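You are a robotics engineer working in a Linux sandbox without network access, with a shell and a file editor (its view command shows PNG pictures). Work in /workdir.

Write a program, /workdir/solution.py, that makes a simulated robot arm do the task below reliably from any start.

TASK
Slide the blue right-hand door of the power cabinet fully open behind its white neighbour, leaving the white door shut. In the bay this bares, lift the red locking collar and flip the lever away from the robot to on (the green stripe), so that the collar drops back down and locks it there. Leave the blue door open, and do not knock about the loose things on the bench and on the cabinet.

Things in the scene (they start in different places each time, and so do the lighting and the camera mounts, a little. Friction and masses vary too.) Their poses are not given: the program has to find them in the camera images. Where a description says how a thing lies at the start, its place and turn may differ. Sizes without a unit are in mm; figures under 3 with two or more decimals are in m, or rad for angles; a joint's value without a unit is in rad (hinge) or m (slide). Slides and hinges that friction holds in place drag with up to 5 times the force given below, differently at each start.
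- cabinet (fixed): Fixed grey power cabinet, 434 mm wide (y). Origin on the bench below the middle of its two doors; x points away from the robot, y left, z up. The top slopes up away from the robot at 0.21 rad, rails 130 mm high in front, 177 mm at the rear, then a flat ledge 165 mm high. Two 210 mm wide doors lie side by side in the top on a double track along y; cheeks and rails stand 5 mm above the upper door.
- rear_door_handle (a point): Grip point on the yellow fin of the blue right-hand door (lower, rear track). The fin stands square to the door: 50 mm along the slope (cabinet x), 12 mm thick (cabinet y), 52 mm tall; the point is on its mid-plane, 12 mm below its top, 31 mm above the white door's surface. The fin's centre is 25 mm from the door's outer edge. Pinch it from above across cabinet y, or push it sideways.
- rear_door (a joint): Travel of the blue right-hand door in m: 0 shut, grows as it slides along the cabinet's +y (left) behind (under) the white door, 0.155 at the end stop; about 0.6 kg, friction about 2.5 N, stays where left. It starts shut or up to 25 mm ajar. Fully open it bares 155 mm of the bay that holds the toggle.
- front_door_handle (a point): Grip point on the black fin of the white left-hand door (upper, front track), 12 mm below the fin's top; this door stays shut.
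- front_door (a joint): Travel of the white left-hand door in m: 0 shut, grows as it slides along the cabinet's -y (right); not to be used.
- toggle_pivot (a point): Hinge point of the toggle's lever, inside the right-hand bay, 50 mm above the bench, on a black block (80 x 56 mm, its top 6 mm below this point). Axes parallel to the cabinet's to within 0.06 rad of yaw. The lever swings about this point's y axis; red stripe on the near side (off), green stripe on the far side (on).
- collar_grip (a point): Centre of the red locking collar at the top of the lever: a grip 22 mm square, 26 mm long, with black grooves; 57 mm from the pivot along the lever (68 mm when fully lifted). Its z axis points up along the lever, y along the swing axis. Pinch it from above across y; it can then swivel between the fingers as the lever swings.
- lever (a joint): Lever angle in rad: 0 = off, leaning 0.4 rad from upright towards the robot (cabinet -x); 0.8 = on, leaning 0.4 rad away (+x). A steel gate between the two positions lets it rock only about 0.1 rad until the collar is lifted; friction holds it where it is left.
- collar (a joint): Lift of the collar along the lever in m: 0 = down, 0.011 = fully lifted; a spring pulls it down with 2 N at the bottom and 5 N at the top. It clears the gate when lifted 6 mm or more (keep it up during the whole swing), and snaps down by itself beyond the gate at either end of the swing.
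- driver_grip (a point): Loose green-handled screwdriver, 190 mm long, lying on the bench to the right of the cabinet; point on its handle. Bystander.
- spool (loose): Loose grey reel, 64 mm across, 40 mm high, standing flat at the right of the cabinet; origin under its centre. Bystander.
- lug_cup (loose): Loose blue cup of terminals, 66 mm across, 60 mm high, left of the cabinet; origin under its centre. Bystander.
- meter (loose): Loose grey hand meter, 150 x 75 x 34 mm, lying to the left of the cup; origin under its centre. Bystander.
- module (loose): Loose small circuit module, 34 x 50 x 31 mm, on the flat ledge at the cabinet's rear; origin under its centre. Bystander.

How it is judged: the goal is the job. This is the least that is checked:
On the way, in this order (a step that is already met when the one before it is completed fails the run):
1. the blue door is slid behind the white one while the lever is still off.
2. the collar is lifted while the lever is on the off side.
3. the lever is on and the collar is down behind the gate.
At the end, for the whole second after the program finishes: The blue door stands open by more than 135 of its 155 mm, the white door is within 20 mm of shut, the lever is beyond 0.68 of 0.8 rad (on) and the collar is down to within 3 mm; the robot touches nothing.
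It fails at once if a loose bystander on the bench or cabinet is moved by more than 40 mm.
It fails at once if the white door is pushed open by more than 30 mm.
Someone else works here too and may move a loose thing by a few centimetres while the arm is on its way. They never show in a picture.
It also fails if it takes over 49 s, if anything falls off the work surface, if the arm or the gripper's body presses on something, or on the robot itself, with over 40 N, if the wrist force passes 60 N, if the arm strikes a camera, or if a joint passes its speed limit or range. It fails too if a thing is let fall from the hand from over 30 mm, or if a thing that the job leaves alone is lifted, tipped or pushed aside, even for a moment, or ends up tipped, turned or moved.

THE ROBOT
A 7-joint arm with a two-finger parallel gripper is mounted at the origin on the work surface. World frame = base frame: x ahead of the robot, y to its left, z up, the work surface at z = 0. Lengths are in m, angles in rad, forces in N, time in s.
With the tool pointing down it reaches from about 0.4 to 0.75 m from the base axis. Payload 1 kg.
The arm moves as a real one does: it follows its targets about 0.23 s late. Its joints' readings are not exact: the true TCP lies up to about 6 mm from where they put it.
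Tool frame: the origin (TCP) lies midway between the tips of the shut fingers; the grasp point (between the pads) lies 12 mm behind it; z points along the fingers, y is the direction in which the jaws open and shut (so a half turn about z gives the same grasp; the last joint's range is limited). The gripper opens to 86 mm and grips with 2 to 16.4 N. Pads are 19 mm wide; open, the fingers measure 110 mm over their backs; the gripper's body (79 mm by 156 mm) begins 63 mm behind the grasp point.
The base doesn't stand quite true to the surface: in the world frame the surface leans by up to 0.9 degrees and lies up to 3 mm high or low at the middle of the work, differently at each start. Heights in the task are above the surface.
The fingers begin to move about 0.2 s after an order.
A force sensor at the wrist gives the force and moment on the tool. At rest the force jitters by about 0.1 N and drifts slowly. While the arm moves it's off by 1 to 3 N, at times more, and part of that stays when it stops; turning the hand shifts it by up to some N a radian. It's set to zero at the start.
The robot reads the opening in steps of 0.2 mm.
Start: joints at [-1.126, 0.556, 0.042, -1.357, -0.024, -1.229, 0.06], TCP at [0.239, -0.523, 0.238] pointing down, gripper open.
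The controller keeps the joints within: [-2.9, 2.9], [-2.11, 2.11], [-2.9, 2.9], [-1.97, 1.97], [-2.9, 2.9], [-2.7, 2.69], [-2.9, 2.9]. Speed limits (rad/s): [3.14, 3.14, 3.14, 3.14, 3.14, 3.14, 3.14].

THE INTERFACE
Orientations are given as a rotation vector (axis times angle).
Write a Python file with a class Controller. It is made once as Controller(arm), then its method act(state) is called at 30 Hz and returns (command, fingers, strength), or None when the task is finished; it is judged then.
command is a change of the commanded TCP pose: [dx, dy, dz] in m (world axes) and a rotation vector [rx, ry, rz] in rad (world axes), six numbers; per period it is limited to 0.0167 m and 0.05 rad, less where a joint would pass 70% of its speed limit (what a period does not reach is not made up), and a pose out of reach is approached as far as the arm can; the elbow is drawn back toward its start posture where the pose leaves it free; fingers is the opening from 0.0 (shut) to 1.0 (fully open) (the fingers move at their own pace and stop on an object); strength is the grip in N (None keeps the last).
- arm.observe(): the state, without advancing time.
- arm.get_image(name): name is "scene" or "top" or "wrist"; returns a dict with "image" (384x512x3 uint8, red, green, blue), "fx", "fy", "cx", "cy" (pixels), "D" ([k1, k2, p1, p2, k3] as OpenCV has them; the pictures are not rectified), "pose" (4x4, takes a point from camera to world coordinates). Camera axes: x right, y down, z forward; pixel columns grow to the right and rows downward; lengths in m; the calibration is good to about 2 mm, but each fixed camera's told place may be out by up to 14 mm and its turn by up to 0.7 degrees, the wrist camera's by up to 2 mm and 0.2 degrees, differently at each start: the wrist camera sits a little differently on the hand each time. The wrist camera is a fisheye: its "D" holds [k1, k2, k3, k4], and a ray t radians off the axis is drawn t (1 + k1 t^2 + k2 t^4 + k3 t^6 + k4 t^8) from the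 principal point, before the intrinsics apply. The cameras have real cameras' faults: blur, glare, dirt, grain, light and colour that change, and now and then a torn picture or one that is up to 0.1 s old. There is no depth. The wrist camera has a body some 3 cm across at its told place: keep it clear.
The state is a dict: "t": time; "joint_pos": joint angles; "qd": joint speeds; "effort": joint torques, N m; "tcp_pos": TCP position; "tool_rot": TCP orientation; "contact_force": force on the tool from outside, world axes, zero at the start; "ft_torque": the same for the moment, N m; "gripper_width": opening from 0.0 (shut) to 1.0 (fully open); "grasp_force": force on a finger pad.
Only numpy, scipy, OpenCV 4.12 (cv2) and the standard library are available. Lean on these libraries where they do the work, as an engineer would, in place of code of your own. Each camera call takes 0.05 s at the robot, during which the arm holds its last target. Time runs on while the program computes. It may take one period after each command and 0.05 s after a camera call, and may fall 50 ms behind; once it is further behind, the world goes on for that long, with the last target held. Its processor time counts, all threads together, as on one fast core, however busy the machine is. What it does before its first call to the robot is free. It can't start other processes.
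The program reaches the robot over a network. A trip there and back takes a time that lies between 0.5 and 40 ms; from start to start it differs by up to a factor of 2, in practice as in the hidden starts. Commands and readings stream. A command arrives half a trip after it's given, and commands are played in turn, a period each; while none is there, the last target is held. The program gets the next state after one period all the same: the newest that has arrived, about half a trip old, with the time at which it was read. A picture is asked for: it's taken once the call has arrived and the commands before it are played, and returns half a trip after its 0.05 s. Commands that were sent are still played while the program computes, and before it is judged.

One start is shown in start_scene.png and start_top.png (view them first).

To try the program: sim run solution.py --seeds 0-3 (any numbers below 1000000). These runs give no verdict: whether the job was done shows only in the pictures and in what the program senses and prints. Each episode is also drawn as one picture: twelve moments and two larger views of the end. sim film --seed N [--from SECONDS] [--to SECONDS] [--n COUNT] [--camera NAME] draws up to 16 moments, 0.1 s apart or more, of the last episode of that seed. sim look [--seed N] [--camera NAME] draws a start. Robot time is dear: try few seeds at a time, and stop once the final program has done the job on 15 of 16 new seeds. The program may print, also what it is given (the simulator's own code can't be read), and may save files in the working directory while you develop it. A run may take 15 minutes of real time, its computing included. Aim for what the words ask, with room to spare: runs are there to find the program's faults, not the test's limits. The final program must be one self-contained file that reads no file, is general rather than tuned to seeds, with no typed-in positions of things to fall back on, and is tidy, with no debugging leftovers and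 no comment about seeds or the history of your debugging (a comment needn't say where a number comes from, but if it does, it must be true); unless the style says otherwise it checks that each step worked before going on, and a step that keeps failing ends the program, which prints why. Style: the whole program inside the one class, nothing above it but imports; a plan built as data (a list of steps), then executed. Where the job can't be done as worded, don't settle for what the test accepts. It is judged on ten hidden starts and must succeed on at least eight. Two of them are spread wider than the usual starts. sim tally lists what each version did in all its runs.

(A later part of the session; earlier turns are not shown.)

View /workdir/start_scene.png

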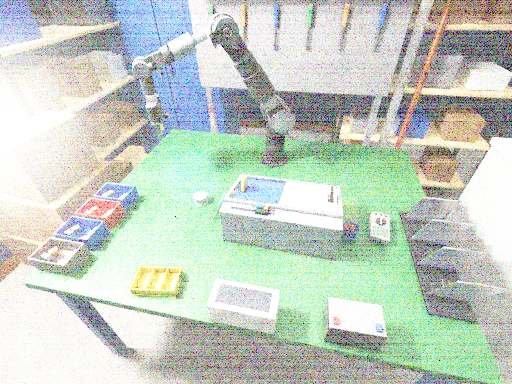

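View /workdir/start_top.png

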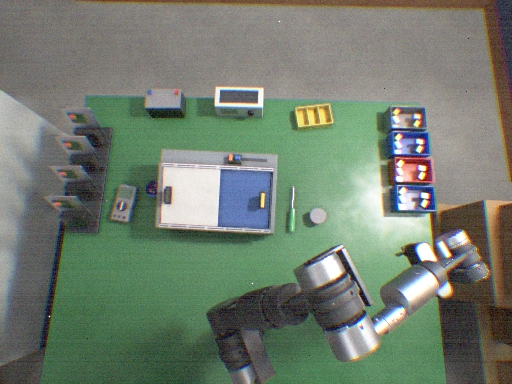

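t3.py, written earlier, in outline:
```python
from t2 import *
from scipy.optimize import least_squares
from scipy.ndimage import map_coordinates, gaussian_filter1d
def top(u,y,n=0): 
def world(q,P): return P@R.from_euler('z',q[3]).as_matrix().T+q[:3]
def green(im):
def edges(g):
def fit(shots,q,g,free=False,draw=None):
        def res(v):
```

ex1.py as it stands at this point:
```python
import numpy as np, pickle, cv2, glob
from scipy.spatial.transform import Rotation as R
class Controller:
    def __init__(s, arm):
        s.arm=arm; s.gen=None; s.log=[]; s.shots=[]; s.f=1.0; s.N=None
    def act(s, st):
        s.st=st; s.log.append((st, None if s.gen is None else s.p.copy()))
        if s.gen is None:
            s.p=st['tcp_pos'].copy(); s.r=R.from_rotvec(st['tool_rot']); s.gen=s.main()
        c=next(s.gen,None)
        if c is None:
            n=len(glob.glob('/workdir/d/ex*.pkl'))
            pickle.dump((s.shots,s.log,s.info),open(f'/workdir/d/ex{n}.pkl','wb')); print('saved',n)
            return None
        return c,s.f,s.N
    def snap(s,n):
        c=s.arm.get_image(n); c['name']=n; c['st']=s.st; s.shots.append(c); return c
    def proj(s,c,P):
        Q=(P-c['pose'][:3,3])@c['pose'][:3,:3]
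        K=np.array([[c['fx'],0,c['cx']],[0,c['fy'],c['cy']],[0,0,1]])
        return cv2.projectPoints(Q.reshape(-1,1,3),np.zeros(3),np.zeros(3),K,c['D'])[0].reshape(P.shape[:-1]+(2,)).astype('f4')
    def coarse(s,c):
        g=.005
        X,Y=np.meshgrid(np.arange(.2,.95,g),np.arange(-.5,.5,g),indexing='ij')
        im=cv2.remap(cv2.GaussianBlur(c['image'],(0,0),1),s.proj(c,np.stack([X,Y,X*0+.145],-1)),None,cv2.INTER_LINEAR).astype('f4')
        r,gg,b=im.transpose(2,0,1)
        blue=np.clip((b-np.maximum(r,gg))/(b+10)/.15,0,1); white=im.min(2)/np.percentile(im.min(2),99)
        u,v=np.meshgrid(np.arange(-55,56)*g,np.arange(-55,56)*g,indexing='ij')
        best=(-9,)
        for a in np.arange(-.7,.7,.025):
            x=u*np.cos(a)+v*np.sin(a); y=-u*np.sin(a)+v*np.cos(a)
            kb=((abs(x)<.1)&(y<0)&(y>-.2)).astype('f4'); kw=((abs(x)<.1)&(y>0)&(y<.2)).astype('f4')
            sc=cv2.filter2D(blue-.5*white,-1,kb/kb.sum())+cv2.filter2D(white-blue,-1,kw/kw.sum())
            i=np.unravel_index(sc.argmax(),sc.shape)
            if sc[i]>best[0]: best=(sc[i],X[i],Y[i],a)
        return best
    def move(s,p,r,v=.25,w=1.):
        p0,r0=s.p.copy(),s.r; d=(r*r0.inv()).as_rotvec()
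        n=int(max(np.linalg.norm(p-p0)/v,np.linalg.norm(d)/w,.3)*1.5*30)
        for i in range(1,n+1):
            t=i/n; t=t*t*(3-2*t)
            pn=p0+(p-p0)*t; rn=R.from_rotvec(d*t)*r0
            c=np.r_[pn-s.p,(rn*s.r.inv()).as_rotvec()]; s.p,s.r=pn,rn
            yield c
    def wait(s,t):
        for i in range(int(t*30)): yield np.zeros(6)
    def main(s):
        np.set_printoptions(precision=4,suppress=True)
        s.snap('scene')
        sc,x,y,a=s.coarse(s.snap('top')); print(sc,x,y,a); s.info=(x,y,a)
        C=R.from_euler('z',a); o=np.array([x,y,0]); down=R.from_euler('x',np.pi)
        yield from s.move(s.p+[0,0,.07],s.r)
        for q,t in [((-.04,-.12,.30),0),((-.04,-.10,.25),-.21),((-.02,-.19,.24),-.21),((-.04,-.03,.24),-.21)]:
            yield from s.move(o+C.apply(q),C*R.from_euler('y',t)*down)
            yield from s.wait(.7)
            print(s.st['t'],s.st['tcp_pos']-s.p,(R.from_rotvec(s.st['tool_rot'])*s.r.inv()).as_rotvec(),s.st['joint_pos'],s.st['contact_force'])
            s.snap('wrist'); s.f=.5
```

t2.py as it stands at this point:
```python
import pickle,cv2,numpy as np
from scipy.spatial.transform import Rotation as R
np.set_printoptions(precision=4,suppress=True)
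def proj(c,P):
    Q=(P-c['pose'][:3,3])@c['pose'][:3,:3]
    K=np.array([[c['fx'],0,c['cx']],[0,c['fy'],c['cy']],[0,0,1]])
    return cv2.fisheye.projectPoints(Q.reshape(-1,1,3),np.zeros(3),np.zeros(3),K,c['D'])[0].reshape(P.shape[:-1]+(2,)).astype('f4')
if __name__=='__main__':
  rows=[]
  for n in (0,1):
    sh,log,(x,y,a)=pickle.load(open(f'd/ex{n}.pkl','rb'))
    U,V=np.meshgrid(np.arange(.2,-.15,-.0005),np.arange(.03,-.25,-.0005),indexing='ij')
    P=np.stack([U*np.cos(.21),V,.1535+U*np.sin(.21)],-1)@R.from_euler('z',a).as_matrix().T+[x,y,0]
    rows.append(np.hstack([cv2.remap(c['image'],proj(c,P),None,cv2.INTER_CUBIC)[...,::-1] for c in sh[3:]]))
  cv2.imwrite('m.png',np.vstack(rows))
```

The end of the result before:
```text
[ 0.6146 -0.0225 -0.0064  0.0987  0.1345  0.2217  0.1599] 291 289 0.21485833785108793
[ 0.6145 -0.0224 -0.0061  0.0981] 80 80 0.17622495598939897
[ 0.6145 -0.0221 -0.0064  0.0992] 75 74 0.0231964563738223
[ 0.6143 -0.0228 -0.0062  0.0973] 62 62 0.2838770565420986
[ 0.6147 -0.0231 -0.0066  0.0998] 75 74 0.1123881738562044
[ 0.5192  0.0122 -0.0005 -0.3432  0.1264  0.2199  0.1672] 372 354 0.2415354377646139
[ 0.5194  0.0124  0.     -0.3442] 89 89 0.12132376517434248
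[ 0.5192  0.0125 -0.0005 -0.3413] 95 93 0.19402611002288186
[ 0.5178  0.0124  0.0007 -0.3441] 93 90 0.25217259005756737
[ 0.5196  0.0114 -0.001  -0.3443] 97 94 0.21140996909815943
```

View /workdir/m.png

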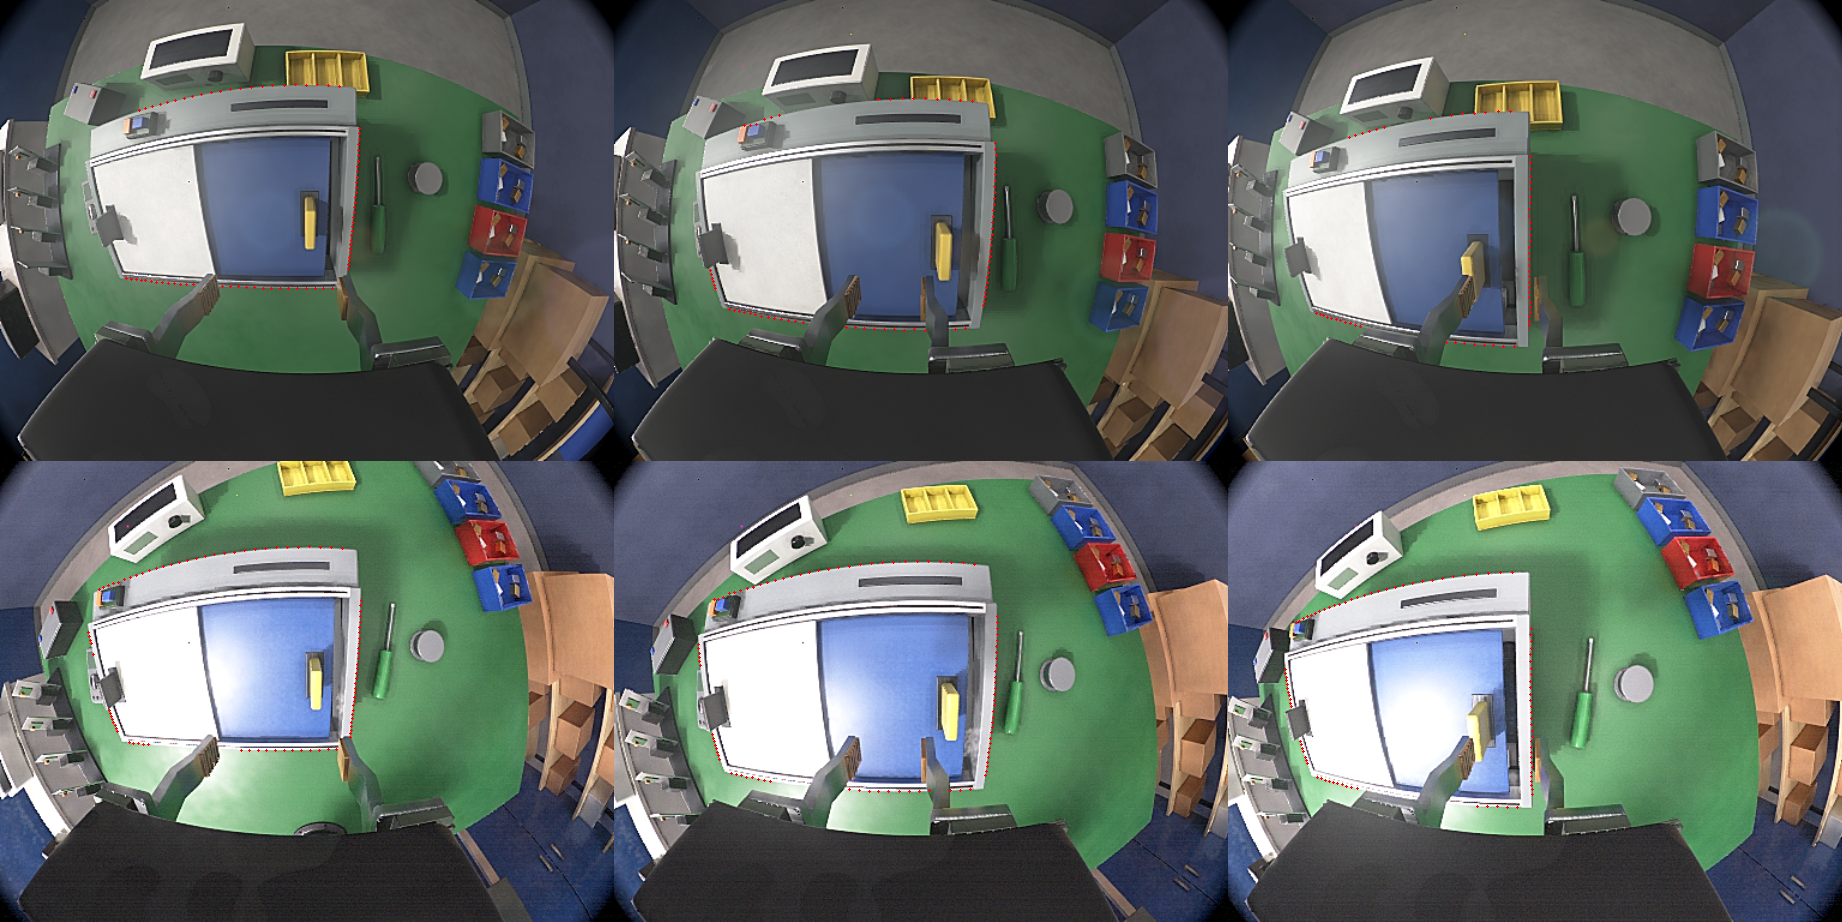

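```bash
cd /workdir; cat > t4.py <<'E'
from t3 import *
for n in (0,1):
    sh,log,(x,y,a)=pickle.load(open(f'd/ex{n}.pkl','rb'))
    for st,p in log[1:12:2]+log[95:200:3]: print(round(st['t'],3),p,(st['tcp_pos']-p)*1000,st['contact_force'].round(1),round(st['gripper_width'],3))
E
python3 t4.py | head -60
```

```text
0.317 [ 0.2382 -0.5193  0.2366] [ 0.0554  0.0514 -1.1629] [-0.1 -0.1 -0.3] 0.999
0.383 [ 0.2382 -0.5193  0.2449] [ 0.1573  0.0884 -9.4423] [ 0.  -0.2 -0.2] 0.999
0.45 [ 0.2382 -0.5193  0.2585] [ -0.2028   0.4425 -22.8554] [ 0.5 -0.8 -1.2] 0.999
0.517 [ 0.2382 -0.5193  0.2745] [ -0.5836   1.2814 -35.4091] [-0.2 -0.2 -1.9] 0.999
0.583 [ 0.2382 -0.5193  0.2896] [ -0.0105  -0.0457 -41.7364] [ 1.1  0.3 -0.4] 0.999
0.65 [ 0.2382 -0.5193  0.301 ] [ -0.0329  -1.3592 -41.1156] [-1.2  1.3  0.1] 0.999
3.45 [ 0.5873 -0.1683  0.3001] [-19.9862 -24.5146   3.3049] [-0.2  1.3  0.3] 0.999
3.55 [ 0.5927 -0.1629  0.3001] [-15.9778 -20.5759   3.0668] [ 0.9  0.8 -0. ] 0.999
3.65 [ 0.596  -0.1595  0.3   ] [-11.6695 -16.2033   2.9434] [ 0.3 -0.8  0.1] 0.999
3.75 [ 0.5972 -0.1584  0.3   ] [ -7.0312 -11.4404   2.8688] [-0.3  0.5  0.6] 0.999
3.85 [ 0.5972 -0.1584  0.3   ] [-2.7724 -6.6045  2.8316] [-0.5  0.3  1.3] 0.999
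3.95 [ 0.5972 -0.1584  0.3   ] [ 0.0087 -2.9948  2.8924] [0.7 0.8 0.2] 0.999
4.05 [ 0.5972 -0.1584  0.3   ] [ 0.2915 -4.0286  3.2112] [ 1.  -0.4 -0.5] 0.999
4.15 [ 0.5972 -0.1584  0.3   ] [ 0.1256 -4.8193  3.2285] [-0.3  0.1  0.2] 0.999
4.25 [ 0.5972 -0.1584  0.3   ] [ 0.3808 -3.9761  3.1412] [0.1 0.4 0.1] 0.999
4.35 [ 0.5972 -0.1584  0.3   ] [ 0.3627 -4.0083  3.1193] [-0.   0.3  0. ] 0.999
4.45 [ 0.5972 -0.1584  0.3   ] [ 0.3582 -4.0228  3.0942] [0.2 0.4 0.2] 0.999
4.617 [ 0.5969 -0.1557  0.2932] [ 0.6273 -6.4798  9.7709] [0.4 0.  0.6] 0.999
4.717 [ 0.5963 -0.1496  0.2779] [  4.3945 -12.8009  23.6623] [ 1.9 -0.9  3. ] 0.999
4.817 [ 0.5956 -0.143   0.2613] [  4.7731 -16.6047  28.959 ] [ 1.2  1.5 -0.5] 0.885
4.917 [ 0.5952 -0.1388  0.2508] [  5.3661 -15.3673  28.165 ] [-0.1 -0.8 -0.6] 0.682
5.017 [ 0.5952 -0.1385  0.25  ] [  3.9518 -10.0029  16.7636] [-1.  -0.1 -1.4] 0.527
5.117 [ 0.5952 -0.1385  0.25  ] [ 2.3151 -6.7235  8.4796] [-0.2 -0.5 -1.1] 0.503
5.217 [ 0.5952 -0.1385  0.25  ] [ 1.9897 -5.4354  4.6019] [-0.   0.1 -0.9] 0.501
5.317 [ 0.5952 -0.1385  0.25  ] [ 1.7436 -4.7547  2.829 ] [ 0.1  0.5 -0.7] 0.501
5.417 [ 0.5952 -0.1385  0.25  ] [ 1.3948 -4.3307  2.7778] [-0.5  0.6  0.2] 0.501
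5.517 [ 0.5952 -0.1385  0.25  ] [ 1.0505 -4.1105  2.9606] [-0.5  0.2  0.3] 0.501
5.617 [ 0.5952 -0.1385  0.25  ] [ 0.7869 -3.9854  3.0279] [-0.1  0.2  0.2] 0.501
5.783 [ 0.5964 -0.1423  0.2496] [-0.901  -0.0399  3.5151] [-0.1  0.2  0.3] 0.501
5.883 [ 0.6019 -0.1588  0.2477] [-6.7    16.3294  5.3917] [ 0.3 -0.2  0.2] 0.501
5.983 [ 0.6096 -0.1823  0.245 ] [-12.4106  37.2016   9.5533] [-0.4  1.7  0. ] 0.501
6.083 [ 0.6174 -0.2057  0.2423] [-14.0535  46.0991  11.6678] [-1.8  0.8  1.1] 0.501
6.183 [ 0.6228 -0.2223  0.2404] [-14.8409  39.6975   9.8463] [-0.5  1.6  0.1] 0.501
6.283 [ 0.6241 -0.226   0.24  ] [-10.1125  22.3394   7.6295] [-0.  -0.9 -0.1] 0.501
6.383 [ 0.6241 -0.226   0.24  ] [-6.1386  7.3007  4.92  ] [-0.4 -0.1 -1.3] 0.501
6.483 [ 0.6241 -0.226   0.24  ] [-3.0744  1.128   3.8733] [0.3 0.6 0.4] 0.501
6.583 [ 0.6241 -0.226   0.24  ] [-0.9187 -0.5425  3.6745] [ 0.4  0.1 -0.3] 0.501
6.683 [ 0.6241 -0.226   0.24  ] [-0.1806 -2.0765  3.5916] [-0.2  0.3 -0.5] 0.501
6.783 [ 0.6241 -0.226   0.24  ] [ 0.4987 -2.2806  3.4378] [ 0.3  0.3 -0.2] 0.501
6.883 [ 0.6241 -0.226   0.24  ] [ 0.9231 -2.3997  3.3088] [0.2 0.2 0.4] 0.501
7.042 [ 0.6239 -0.2255  0.24  ] [ 1.3797 -2.7601  3.0646] [0.  0.8 0.1] 0.501
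0.342 [ 0.238  -0.5184  0.2301] [-0.0085 -0.4125 -0.4771] [-0.4  0.2  1.1] 0.999
0.408 [ 0.238  -0.5184  0.2383] [ 0.0659 -0.4005 -8.7636] [-0.5 -0.3  1. ] 0.999
0.475 [ 0.238  -0.5184  0.252 ] [ -0.2017  -0.3677 -21.6487] [ 0.2 -0.8  0.7] 0.999
0.542 [ 0.238  -0.5184  0.2679] [ -0.6195   0.8931 -35.3218] [-0.6  0.2 -2.2] 0.999
0.608 [ 0.238  -0.5184  0.2831] [ -0.3054  -0.3257 -40.6722] [-1.5  0.4 -0. ] 0.999
0.675 [ 0.238  -0.5184  0.2944] [  0.0394  -2.3463 -38.3608] [-2.1  0.1  1.8] 0.999
3.475 [ 0.4509 -0.0997  0.3   ] [ -7.617  -18.9415  11.3413] [-0.8  0.1  0.3] 0.999
3.575 [ 0.4513 -0.099   0.3   ] [ -3.7232 -12.2285  10.4123] [-0.5 -0.9  0.8] 0.999
3.675 [ 0.4513 -0.099   0.3   ] [-0.4178 -6.1317  9.8297] [-1.3 -0.4  0.9] 0.999
3.775 [ 0.4513 -0.099   0.3   ] [ 0.3662 -5.0267  9.7005] [-0.8 -0.6  1. ] 0.999
3.875 [ 0.4513 -0.099   0.3   ] [ 0.3578 -5.6423  9.6598] [-0.8 -0.4  0.9] 0.999
3.975 [ 0.4513 -0.099   0.3   ] [ 0.5152 -5.7667  9.7403] [-1.  -0.5  0.9] 0.999
4.075 [ 0.4513 -0.099   0.3   ] [ 0.5251 -5.3684  9.6474] [-0.8 -0.4  1.1] 0.999
4.175 [ 0.4513 -0.099   0.3   ] [ 0.5624 -5.1346  9.6372] [-0.9 -0.4  0.9] 0.999
4.333 [ 0.4514 -0.0987  0.2992] [ 0.4635 -5.2519 10.4596] [-0.9 -0.3  0.9] 0.999
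4.433 [ 0.4528 -0.0948  0.2887] [-1.225  -9.0859 20.754 ] [-1.4 -0.3  0.9] 0.999
4.533 [ 0.4551 -0.0885  0.2721] [  1.6598 -15.1436  34.9523] [ 0.7 -0.1  2. ] 0.985
4.633 [ 0.4572 -0.0828  0.2568] [  0.0981 -16.0163  37.9791] [ 0.1 -0.3  0.4] 0.82
4.733 [ 0.4581 -0.0802  0.25  ] [  0.9342 -13.7726  32.4046] [ 0.1 -1.2  2.2] 0.613
```

```bash
cd /workdir; cat > ex2.py <<'E'
exec(open('/workdir/ex1.py').read()) if False else None
E
python3 - <<'E'
src=open('/workdir/ex1.py').read()
src=src[:src.index('    def main(s):')]
t3=open('/workdir/t3.py').read(); t3=t3[t3.index('from scipy'):t3.index("if __name__")]
t2=open('/workdir/t2.py').read(); t2=t2[t2.index('def proj'):t2.index("if __name__")]
src=src.replace('class Controller',t2+t3+'''
def rays(c,px):
    K=np.array([[c['fx'],0,c['cx']],[0,c['fy'],c['cy']],[0,0,1]])
    return cv2.fisheye.undistortPoints(px.reshape(-1,1,2).astype('f8'),K,c['D']).reshape(-1,2)
def finbox(u,y): return np.array([top(u+a,y+b,n) for a in(-.025,.025) for b in (-.006,.006) for n in(-.012,.038)])
def finfit(shots,q,y0):
    A=np.arange(24)*np.pi/12; D=np.stack([np.cos(A),np.sin(A)]); obs=[]
    for c in shots:
        roi=np.zeros((384,512),'u1'); cv2.fillConvexPoly(roi,cv2.convexHull(proj(c,world(q,np.vstack([finbox(a,y0+b) for a in(-.02,.02) for b in(-.03,.03)]))).astype('i4')),1)
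        m=((yellow(c['image'])>.2)&(roi>0)).astype('u1'); n,l,stt,_=cv2.connectedComponentsWithStats(m)
        k=1+stt[1:,4].argmax(); px=np.argwhere(l==k)[:,::-1]
        obs.append((rays(c,px)@D).max(0))
    def res(v):
        o=[]
        for c,h in zip(shots,obs):
            Q=(world(q,finbox(0,0)+v[:3])-c['pose'][:3,3])@c['pose'][:3,:3]
            o.append((((Q[:,:2]/Q[:,2:])@D).max(0)-h)*c['fx']-v[3])
        return np.concatenate(o)
    r=least_squares(res,[0,y0,0,0],loss='soft_l1',x_scale=[.001]*3+[1]); print('fin',r.x,np.abs(r.fun).mean())
    return r.x[:3]
class Controller''')
src+='''
    def sync(s):
        yield from s.wait(.55)
        print('sync',s.st['t'],(s.st['tcp_pos']-s.p)*1e3,s.st['joint_pos'])
        s.p=s.st['tcp_pos'].copy(); s.r=R.from_rotvec(s.st['tool_rot'])
    def main(s):
        np.set_printoptions(precision=4,suppress=True)
        sc,x,y,a=s.coarse(s.snap('top')); print(sc,x,y,a)
        q=np.array([x,y,0,a]); down=R.from_euler('x',np.pi)
        yield from s.move(s.p+[0,0,.05],s.r)
        W=[]
        for p in [(-.04,-.02,.28),(-.04,-.14,.25)]:
            yield from s.move(world(q,np.array(p)),R.from_euler('z',q[3])*down)
            yield from s.sync()
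            W.append(s.snap('wrist'))
            q,_=fit(W,q,np.array([.117,.218,.177]))
        s.info=q; r=R.from_euler('z',q[3])*down
        f=finfit(W,q,-.17); s.f=.5
        g=f+top(0,0,.026-.010)
        yield from s.move(world(q,g+[0,0,.04]),r)
        yield from s.move(world(q,g),r,.1)
        yield from s.wait(.3)
        s.f=0; s.N=16
        yield from s.wait(.8); s.snap('wrist'); print(s.st)
        g[1]=-.035
        yield from s.move(world(q,g),r,.1)
        yield from s.wait(.4); F0=s.st['contact_force']; d=R.from_euler('z',q[3]).apply([0,1,0])
        for i in range(90):
            c=d*.008/30; s.p=s.p+c
            yield np.r_[c,0,0,0]
            F=s.st['contact_force']
            if i%3==0: print(s.st['t'],round((s.p-q[:3])@d,4),round((s.st['tcp_pos']-q[:3])@d,4),R.from_euler('z',-q[3]).apply(F).round(1),s.st['gripper_width'])
            if F@d<-22: break
        s.snap('wrist')
        yield from s.move(s.st['tcp_pos']-d*.001,r)
        s.f=.4
        yield from s.wait(.6)
        yield from s.move(s.p+[0,0,.05],r)
        for p in [(-.04,-.08,.24),(-.04,-.17,.24),(-.06,-.125,.2),(-.02,-.125,.2)]:
            yield from s.move(world(q,np.array(p)),r)
            yield from s.sync()
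            W.append(s.snap('wrist'))
        finfit(W[2:4],q,-.025)
'''
open('/workdir/ex2.py','w').write(src)
E
sim run ex2.py --seeds 0,2
```

```text
seed 0: ran (20.52 s, 0.17 s of it while the program computed)
  peaks (forces smoothed over 0.04 s; joint_speed as a share of its limit): {'wrist_N': 13.62, 'joint_speed': 0.16}
  printed:
    1.5943182 0.5300000000000002 4.440892098500626e-16 -0.34999999999999964
    sync 4.6 [ 0.5899 -5.2372  9.6505] [-0.0994  0.2923  0.1797 -1.6138 -0.0677 -1.2228  0.4464]
    [ 0.5108  0.0143 -0.0012 -0.345 ] 93 84 0.2243036813888078
    sync 5.9 [0.4665 0.2477 0.1301] [-0.1981  0.2747  0.0173 -1.7674 -0.0038 -1.0997  0.166 ]
    [ 0.5103  0.0142 -0.0009 -0.3431] 193 182 0.3052983044700824
    fin [ 0.0034 -0.1643 -0.0024  1.124 ] 0.7298217469584495
    {'t': 8.0917, 'joint_pos': array([-0.2241,  0.457 , -0.0331, -1.7714,  0.019 , -0.9129,  0.0764]), 'qd': array([ 0.0103,  0.004 , -0.0143,  0.0034,  0.008 ,  0.0006, -0.0091]), 'effort': array([  3.2848, -12.466 ,  -6.1131,   7.5631,   0.2275,   0.2653,
            -0.3144]), 'tcp_pos': array([ 0.4547, -0.1399,  0.1657]), 'tool_rot': array([-3.0954,  0.5343, -0.0009]), 'contact_force': array([0.0704, 0.3658, 3.7821]), 'ft_torque': array([ 0.3186, -0.1728, -0.0469]), 'grasp_force': 16.0073384642601, 'gripper_width': 0.14070610240823006}
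    10.5167 -0.0347 -0.0428 [-0.2 -5.8  8.5] 0.14070610240823006
    10.6167 -0.0339 -0.0423 [-0.1 -6.   8.6] 0.14070610240823006
    10.7167 -0.0331 -0.0417 [-0.2 -6.   9.2] 0.14070610240823006
    10.8167 -0.0323 -0.0409 [-0.4 -6.3  8.8] 0.14070610240823006
    10.9167 -0.0315 -0.04 [-0.1 -5.9  8.9] 0.14070610240823006
    11.0167 -0.0307 -0.039 [-0.2 -5.9  9.1] 0.14070610240823006
    11.1167 -0.0299 -0.038 [-0.7 -6.3  8.9] 0.14070610240823006
    11.2167 -0.0291 -0.0371 [-1.1 -5.7  8.6] 0.14070610240823006
    11.3167 -0.0283 -0.0361 [-0.9 -6.3  9.2] 0.14070610240823006
    11.4167 -0.0275 -0.0352 [-0.6 -6.3  8.8] 0.14070610240823006
    11.5167 -0.0267 -0.0343 [-0.7 -6.   9.1] 0.14070610240823006
    11.6167 -0.0259 -0.0336 [-0.8 -5.9  9.3] 0.14070610240823006
    11.7167 -0.0251 -0.0332 [-0.7 -6.2  9.5] 0.14070610240823006
    11.8167 -0.0243 -0.0322 [-0.8 -6.   9.5] 0.14070610240823006
    11.9167 -0.0235 -0.0314 [-0.2 -5.8  9.6] 0.14070610240823006
    12.0167 -0.0227 -0.0306 [-0.5 -6.   9.1] 0.14070610240823006
    12.1167 -0.0219 -0.0298 [-0.5 -5.9  9.6] 0.14070610240823006
    12.2167 -0.0211 -0.029 [-0.6 -5.9  9.6] 0.14070610240823006
    12.3167 -0.0203 -0.0282 [-0.7 -5.6  9.4] 0.14070610240823006
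    12.4167 -0.0195 -0.0274 [-1.3 -5.6  9.6] 0.14070610240823006
    12.5167 -0.0187 -0.0266 [-0.8 -5.4  9.6] 0.14070610240823006
    12.6167 -0.0179 -0.0258 [-0.8 -5.6  9.9] 0.14070610240823006
    12.7167 -0.0171 -0.025 [-0.8 -6.   9.5] 0.14070610240823006
    12.8167 -0.0163 -0.0242 [-0.8 -5.9  9.6] 0.14070610240823006
    12.9167 -0.0155 -0.0234 [-0.7 -6.   9.6] 0.14070610240823006
    13.0167 -0.0147 -0.0226 [-0.3 -6.1  9.7] 0.14070610240823006
    13.1167 -0.0139 -0.0219 [-0.7 -6.   9.6] 0.14070610240823006
    13.2167 -0.0131 -0.0219 [-0.7 -6.9 10. ] 0.14070610240823006
    13.3167 -0.0123 -0.0219 [-0.4 -7.7  9.7] 0.14070610240823006
    13.4167 -0.0115 -0.0219 [-0.6 -8.2  9.7] 0.14070610240823006
    sync 15.975 [ 0.3145  0.7481 -0.4136] [ 0.0157  0.3291 -0.087  -1.7315  0.0316 -1.0822  0.2595]
    sync 17.1 [-0.5793  0.4108  0.2627] [-0.1486  0.3145 -0.1342 -1.7555  0.0474 -1.0753  0.0443]
    sync 18.1333 [-0.1124 -1.9089  0.7245] [-0.0476  0.3307 -0.1258 -1.8639  0.0497 -0.9485  0.1493]
    sync 19.1667 [-0.5616  1.4216 -0.8009] [-0.0831  0.4006 -0.1005 -1.7588  0.0484 -0.9857  0.1404]
    fin [ 0.0036 -0.0215 -0.0011  2.8216] 1.022449605229341
    saved 3
seed 2: ran (20.51 s, 0.19 s of it while the program computed)
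  peaks (forces smoothed over 0.04 s; joint_speed as a share of its limit): {'wrist_N': 14.28, 'joint_speed': 0.15}
  printed:
    1.5815425 0.6250000000000004 -0.03499999999999959 0.10000000000000075
    sync 4.6833 [ 0.3718 -4.085   3.1232] [-0.2242  0.5154  0.2675 -1.2869 -0.1363 -1.3476 -0.0606]
    [ 0.5987 -0.0261 -0.0064  0.0954] 95 90 0.19938551293771511
    sync 5.95 [-0.1766  0.7356  0.0574] [-0.3469  0.5736  0.172  -1.3029 -0.0961 -1.2738 -0.2686]
    [ 0.5988 -0.0264 -0.0067  0.0965] 169 163 0.2377739507353375
    fin [ 0.003  -0.1603  0.0014  1.3164] 0.5757867677805631
    {'t': 8.15, 'joint_pos': array([-0.3263,  0.743 ,  0.1313, -1.2326, -0.0966, -1.1713, -0.289 ]), 'qd': array([ 0.0108,  0.002 , -0.0166,  0.0033,  0.0112,  0.0011, -0.0074]), 'effort': array([  3.3978, -22.6103,  -5.7976,   9.6695,   0.317 ,   0.3699,
            -0.2034]), 'tcp_pos': array([ 0.6139, -0.1863,  0.1636]), 'tool_rot': array([3.1374, 0.1527, 0.0008]), 'contact_force': array([ 1.0243, -0.0195,  2.355 ]), 'ft_torque': array([ 0.1811, -0.153 ,  0.0321]), 'grasp_force': 16.004072427749634, 'gripper_width': 0.14070610240823006}
    10.5167 -0.0347 -0.0394 [-2.9 -2.9 12. ] 0.14070610240823006
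    10.6167 -0.0339 -0.0393 [-2.9 -3.1 11.8] 0.14070610240823006
    10.7167 -0.0331 -0.0389 [-2.7 -2.8 11.8] 0.14070610240823006
    10.8167 -0.0323 -0.0383 [-2.9 -3.3 11.9] 0.14070610240823006
    10.9167 -0.0315 -0.0376 [-3.2 -3.1 12.1] 0.14070610240823006
    11.0167 -0.0307 -0.0369 [-3.2 -3.2 12.2] 0.14070610240823006
    11.1167 -0.0299 -0.0362 [-3.5 -2.9 12.8] 0.14070610240823006
    11.2167 -0.0291 -0.0354 [-3.2 -2.9 13.3] 0.14070610240823006
    11.3167 -0.0283 -0.0347 [-3.6 -3.  13.5] 0.14070610240823006
    11.4167 -0.0275 -0.034 [-3.2 -3.  13.9] 0.14070610240823006
    11.5167 -0.0267 -0.033 [-3.  -3.2 12.3] 0.14070610240823006
    11.6167 -0.0259 -0.0321 [-3.  -2.8 12.3] 0.14070610240823006
    11.7167 -0.0251 -0.0313 [-3.  -2.9 12.7] 0.14070610240823006
    11.8167 -0.0243 -0.0305 [-2.9 -3.2 12.9] 0.14070610240823006
    11.9167 -0.0235 -0.0297 [-3.1 -2.9 12.8] 0.14070610240823006
    12.0167 -0.0227 -0.0289 [-3.2 -3.  12.7] 0.14070610240823006
    12.1167 -0.0219 -0.0281 [-3.  -3.1 12.3] 0.14070610240823006
    12.2167 -0.0211 -0.0273 [-2.8 -3.2 12.7] 0.14070610240823006
    12.3167 -0.0203 -0.0265 [-3.  -3.  12.8] 0.14070610240823006
    12.4167 -0.0195 -0.0257 [-3.2 -2.9 12.9] 0.14070610240823006
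    12.5167 -0.0187 -0.0249 [-3.  -3.6 12.5] 0.14070610240823006
    12.6167 -0.0179 -0.0241 [-3.1 -3.5 12.9] 0.14070610240823006
    12.7167 -0.0171 -0.0233 [-3.1 -3.3 13.1] 0.14070610240823006
    12.8167 -0.0163 -0.0225 [-3.2 -2.8 13. ] 0.14070610240823006
    12.9167 -0.0155 -0.0217 [-3.7 -2.9 12.8] 0.14070610240823006
    13.0167 -0.0147 -0.0217 [-3.1 -3.8 12.5] 0.14070610240823006
    13.1167 -0.0139 -0.0217 [-2.8 -4.5 12.2] 0.14070610240823006
    13.2167 -0.0131 -0.0217 [-2.8 -5.3 11.7] 0.14309095160158988
    13.3167 -0.0123 -0.0217 [-2.5 -5.8 11.5] 0.14309095160158988
    13.4167 -0.0115 -0.0217 [-2.5 -6.6 11.1] 0.14309095160158988
    sync 15.975 [ 0.8393  0.7033 -0.3502] [-0.1742  0.5656  0.0432 -1.3566 -0.0246 -1.2193 -0.2272]
    sync 17.1 [-0.7176  0.0393  0.4251] [-0.3278  0.628   0.0605 -1.2422 -0.0371 -1.2726 -0.3636]
    sync 18.125 [ 0.6984 -1.9859 -0.0428] [-0.2564  0.5955  0.0311 -1.4274 -0.02   -1.1191 -0.3187]
    sync 19.15 [-1.227   0.4819  0.0484] [-0.2463  0.6612  0.0591 -1.3035 -0.0392 -1.1778 -0.2798]
    fin [ 0.0005 -0.0198  0.0029  4.5324] 3.482144552553032
    saved 2
seed 0 drawn, picture: /workdir/pics/film_5_0.png
seed 2 drawn, picture: /workdir/pics/film_5_2.png
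2 run
```

```bash
cd /workdir; cat > t5.py <<'E'
from t3 import *
ims=[]
for n in (3,2):
    sh,log,q=pickle.load(open(f'd/ex{n}.pkl','rb'))
    ims+=[c['image'][60:330,110:410,::-1] for c in sh[3:]]
    C=R.from_euler('z',-q[3])
    for st,p in log[195:300:5]: print(round(st['t'],2),C.apply(p-q[:3]),(C.apply(st['tcp_pos']-p)*1000).round(1),C.apply(st['contact_force']).round(1),round(st['gripper_width'],3),(C*R.from_rotvec(st['tool_rot'])*R.from_euler('x',np.pi)).as_rotvec())
m=np.vstack([np.hstack(ims[i:i+3]) for i in range(0,12,3)])
cv2.imwrite('m.png',cv2.resize(m,None,fx=1.8,fy=1.8,interpolation=cv2.INTER_CUBIC))
E
python3 t5.py
```

View /workdir/m.png

```text
6.86 [ 0.0001 -0.1643  0.1718] [ 2.4  1.  21.9] [ 0.3 -0.7  2.4] 0.501 [ 0.0009 -0.0072  0.0017]
7.03 [ 0.0001 -0.1643  0.1667] [ 0.5 -0.9 11.3] [-0.4 -1.1  1.1] 0.501 [ 0.0003 -0.0012 -0.0013]
7.19 [ 0.0001 -0.1643  0.1667] [-0.2 -1.5  3.1] [-0.8 -0.4  1.5] 0.501 [-0.      0.0002 -0.0019]
7.36 [ 0.0001 -0.1643  0.1667] [-0.2 -0.6  0.9] [-0.5 -0.7  1.1] 0.501 [ 0.0001 -0.0006 -0.    ]
7.53 [ 0.0001 -0.1643  0.1667] [-0.3 -0.1  0.3] [-0.5 -0.5  0.9] 0.484 [ 0.0001 -0.0006  0.001 ]
7.69 [ 0.0001 -0.1643  0.1667] [-0.6  0.  -0.1] [-0.6 -0.5  1. ] 0.184 [-0.0001  0.0001  0.0014]
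7.86 [ 0.0001 -0.1643  0.1667] [-0.7  0.4 -0.2] [-0.3 -0.2  2.1] 0.141 [ 0.0006 -0.0002  0.0009]
8.03 [ 0.0001 -0.1643  0.1667] [-0.7  0.4 -0.2] [-0.1  0.1  3.2] 0.141 [ 0.0005 -0.0004  0.0011]
8.25 [ 0.0001 -0.1633  0.1667] [-0.7 -0.6 -0.2] [0.1 0.6 5.1] 0.141 [ 0.0005 -0.0007  0.0014]
8.42 [ 0.0001 -0.1576  0.1667] [-0.7 -6.3 -0.2] [ 0.4 -0.5  5.6] 0.141 [-0.0009 -0.0009  0.0019]
8.58 [ 0.0001 -0.1477  0.1667] [ -0.7 -16.2  -0.2] [ 1.4 -5.9  3.6] 0.141 [-0.0061 -0.0013  0.001 ]
8.75 [ 0.0001 -0.1347  0.1667] [ -0.6 -21.6  -0.1] [ 1.3 -5.4  5.2] 0.141 [-0.0065 -0.0012  0.0002]
8.92 [ 0.0001 -0.1194  0.1667] [ -0.6 -25.8  -0.1] [ 0.1 -6.5  5.8] 0.141 [-0.0069 -0.0012 -0.0004]
9.08 [ 0.0001 -0.103   0.1667] [ -0.5 -28.7   0. ] [-0.1 -7.6  6. ] 0.141 [-0.007  -0.0013 -0.0012]
9.25 [ 0.0001 -0.0864  0.1667] [ -0.4 -30.3   0.1] [ 0.7 -6.4  5.7] 0.141 [-0.0072 -0.0013 -0.0024]
9.42 [ 0.0001 -0.0705  0.1667] [ -0.3 -30.7   0.2] [ 0.7 -6.5  6.6] 0.141 [-0.0074 -0.0014 -0.0038]
9.58 [ 0.0001 -0.0565  0.1667] [ -0.2 -29.4   0.3] [ 0.9 -6.2  6.4] 0.141 [-0.008  -0.0011 -0.0044]
9.75 [ 0.0001 -0.0452  0.1667] [ -0.2 -25.9   0.4] [ 0.4 -6.6  7. ] 0.141 [-0.0078 -0.001  -0.0042]
9.92 [ 0.0001 -0.0377  0.1667] [ -0.1 -21.1   0.5] [-0.4 -5.5  6.8] 0.141 [-0.0077 -0.0009 -0.0041]
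10.08 [ 0.0001 -0.035   0.1667] [ -0.  -14.9   0.5] [ 0.  -5.3  7.9] 0.141 [-0.0075 -0.001  -0.0039]
10.25 [ 0.0001 -0.035   0.1667] [ -0.  -10.1   0.6] [-0.8 -5.8  8.1] 0.141 [-0.0075 -0.001  -0.0036]
6.88 [-0.0003 -0.1603  0.1781] [ 2.6 -0.6 22.1] [ 1.1 -0.3  1.6] 0.501 [-0.0005 -0.0078  0.0004]
7.05 [-0.0003 -0.1603  0.1705] [ 1.7 -0.5 14.2] [ 0.2  1.2 -0.2] 0.501 [-0.0006 -0.0033  0.0018]
7.22 [-0.0003 -0.1603  0.1705] [ 0.4 -1.2  4.2] [ 0.   0.4 -0.1] 0.501 [-0.0014 -0.0003  0.0009]
7.38 [-0.0003 -0.1603  0.1705] [ 0.6 -0.7  1.4] [-0.2  0.4  0. ] 0.501 [-0.0012 -0.0011  0.0009]
7.55 [-0.0003 -0.1603  0.1705] [ 0.4 -0.6  0.5] [0.1 0.2 0.2] 0.501 [-0.0009 -0.0009  0.0005]
7.72 [-0.0003 -0.1603  0.1705] [ 0.1 -0.4 -0. ] [-0.   0.2 -0.2] 0.253 [-0.0005 -0.0002  0.0004]
7.88 [-0.0003 -0.1603  0.1705] [-0.  -0.3 -0.2] [ 0.2 -0.1  0.9] 0.141 [-0.     -0.0002  0.0007]
8.05 [-0.0003 -0.1603  0.1705] [-0.  -0.3 -0.2] [ 0.7 -0.1  1.7] 0.141 [-0.0004 -0.0004  0.0007]
8.28 [-0.0003 -0.1599  0.1705] [-0.  -0.8 -0.2] [ 1.1 -0.1  3.2] 0.141 [-0.0007 -0.0006  0.0007]
8.45 [-0.0003 -0.155   0.1705] [-0.  -5.7 -0.2] [ 1.5 -0.9  3.1] 0.141 [-0.0014 -0.0007  0.0005]
8.62 [-0.0003 -0.1455  0.1705] [ -0.  -14.8  -0.2] [ 0.4 -3.5  1.7] 0.141 [-0.0046 -0.0001 -0.0004]
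8.78 [-0.0003 -0.1327  0.1705] [ -0.  -20.9  -0.2] [-1.8 -3.9  9.2] 0.141 [-0.0056  0.0022 -0.0017]
8.95 [-0.0003 -0.1175  0.1705] [ -0.  -24.8  -0. ] [-2.8 -3.6  9.2] 0.141 [-0.0059  0.0025 -0.0017]
9.12 [-0.0003 -0.101   0.1705] [  0.  -27.2   0.1] [-2.  -4.  10.2] 0.141 [-0.006   0.0027 -0.0016]
9.28 [-0.0003 -0.0843  0.1705] [  0.1 -28.1   0.3] [-2.2 -4.1 10.2] 0.141 [-0.0061  0.0028 -0.0016]
9.45 [-0.0003 -0.0685  0.1705] [  0.1 -27.5   0.5] [-1.9 -3.4 11.1] 0.141 [-0.0062  0.003  -0.0014]
9.62 [-0.0003 -0.0546  0.1705] [  0.1 -25.3   0.7] [-3.1 -4.  10.5] 0.141 [-0.0061  0.0031 -0.0013]
9.78 [-0.0003 -0.0437  0.1705] [  0.1 -21.5   0.8] [-3.7 -4.1 11.2] 0.141 [-0.006   0.0031 -0.0011]
9.95 [-0.0003 -0.0368  0.1705] [  0.2 -16.2   1. ] [-3.2 -3.8 11.7] 0.141 [-0.0058  0.0031 -0.0009]
10.12 [-0.0003 -0.035   0.1705] [ 0.2 -9.5  1.1] [-3.2 -3.5 11.8] 0.141 [-0.0055  0.0031 -0.0006]
10.28 [-0.0003 -0.035   0.1705] [ 0.2 -5.5  1.1] [-3.1 -3.  12.2] 0.141 [-0.0053  0.003  -0.0005]
```

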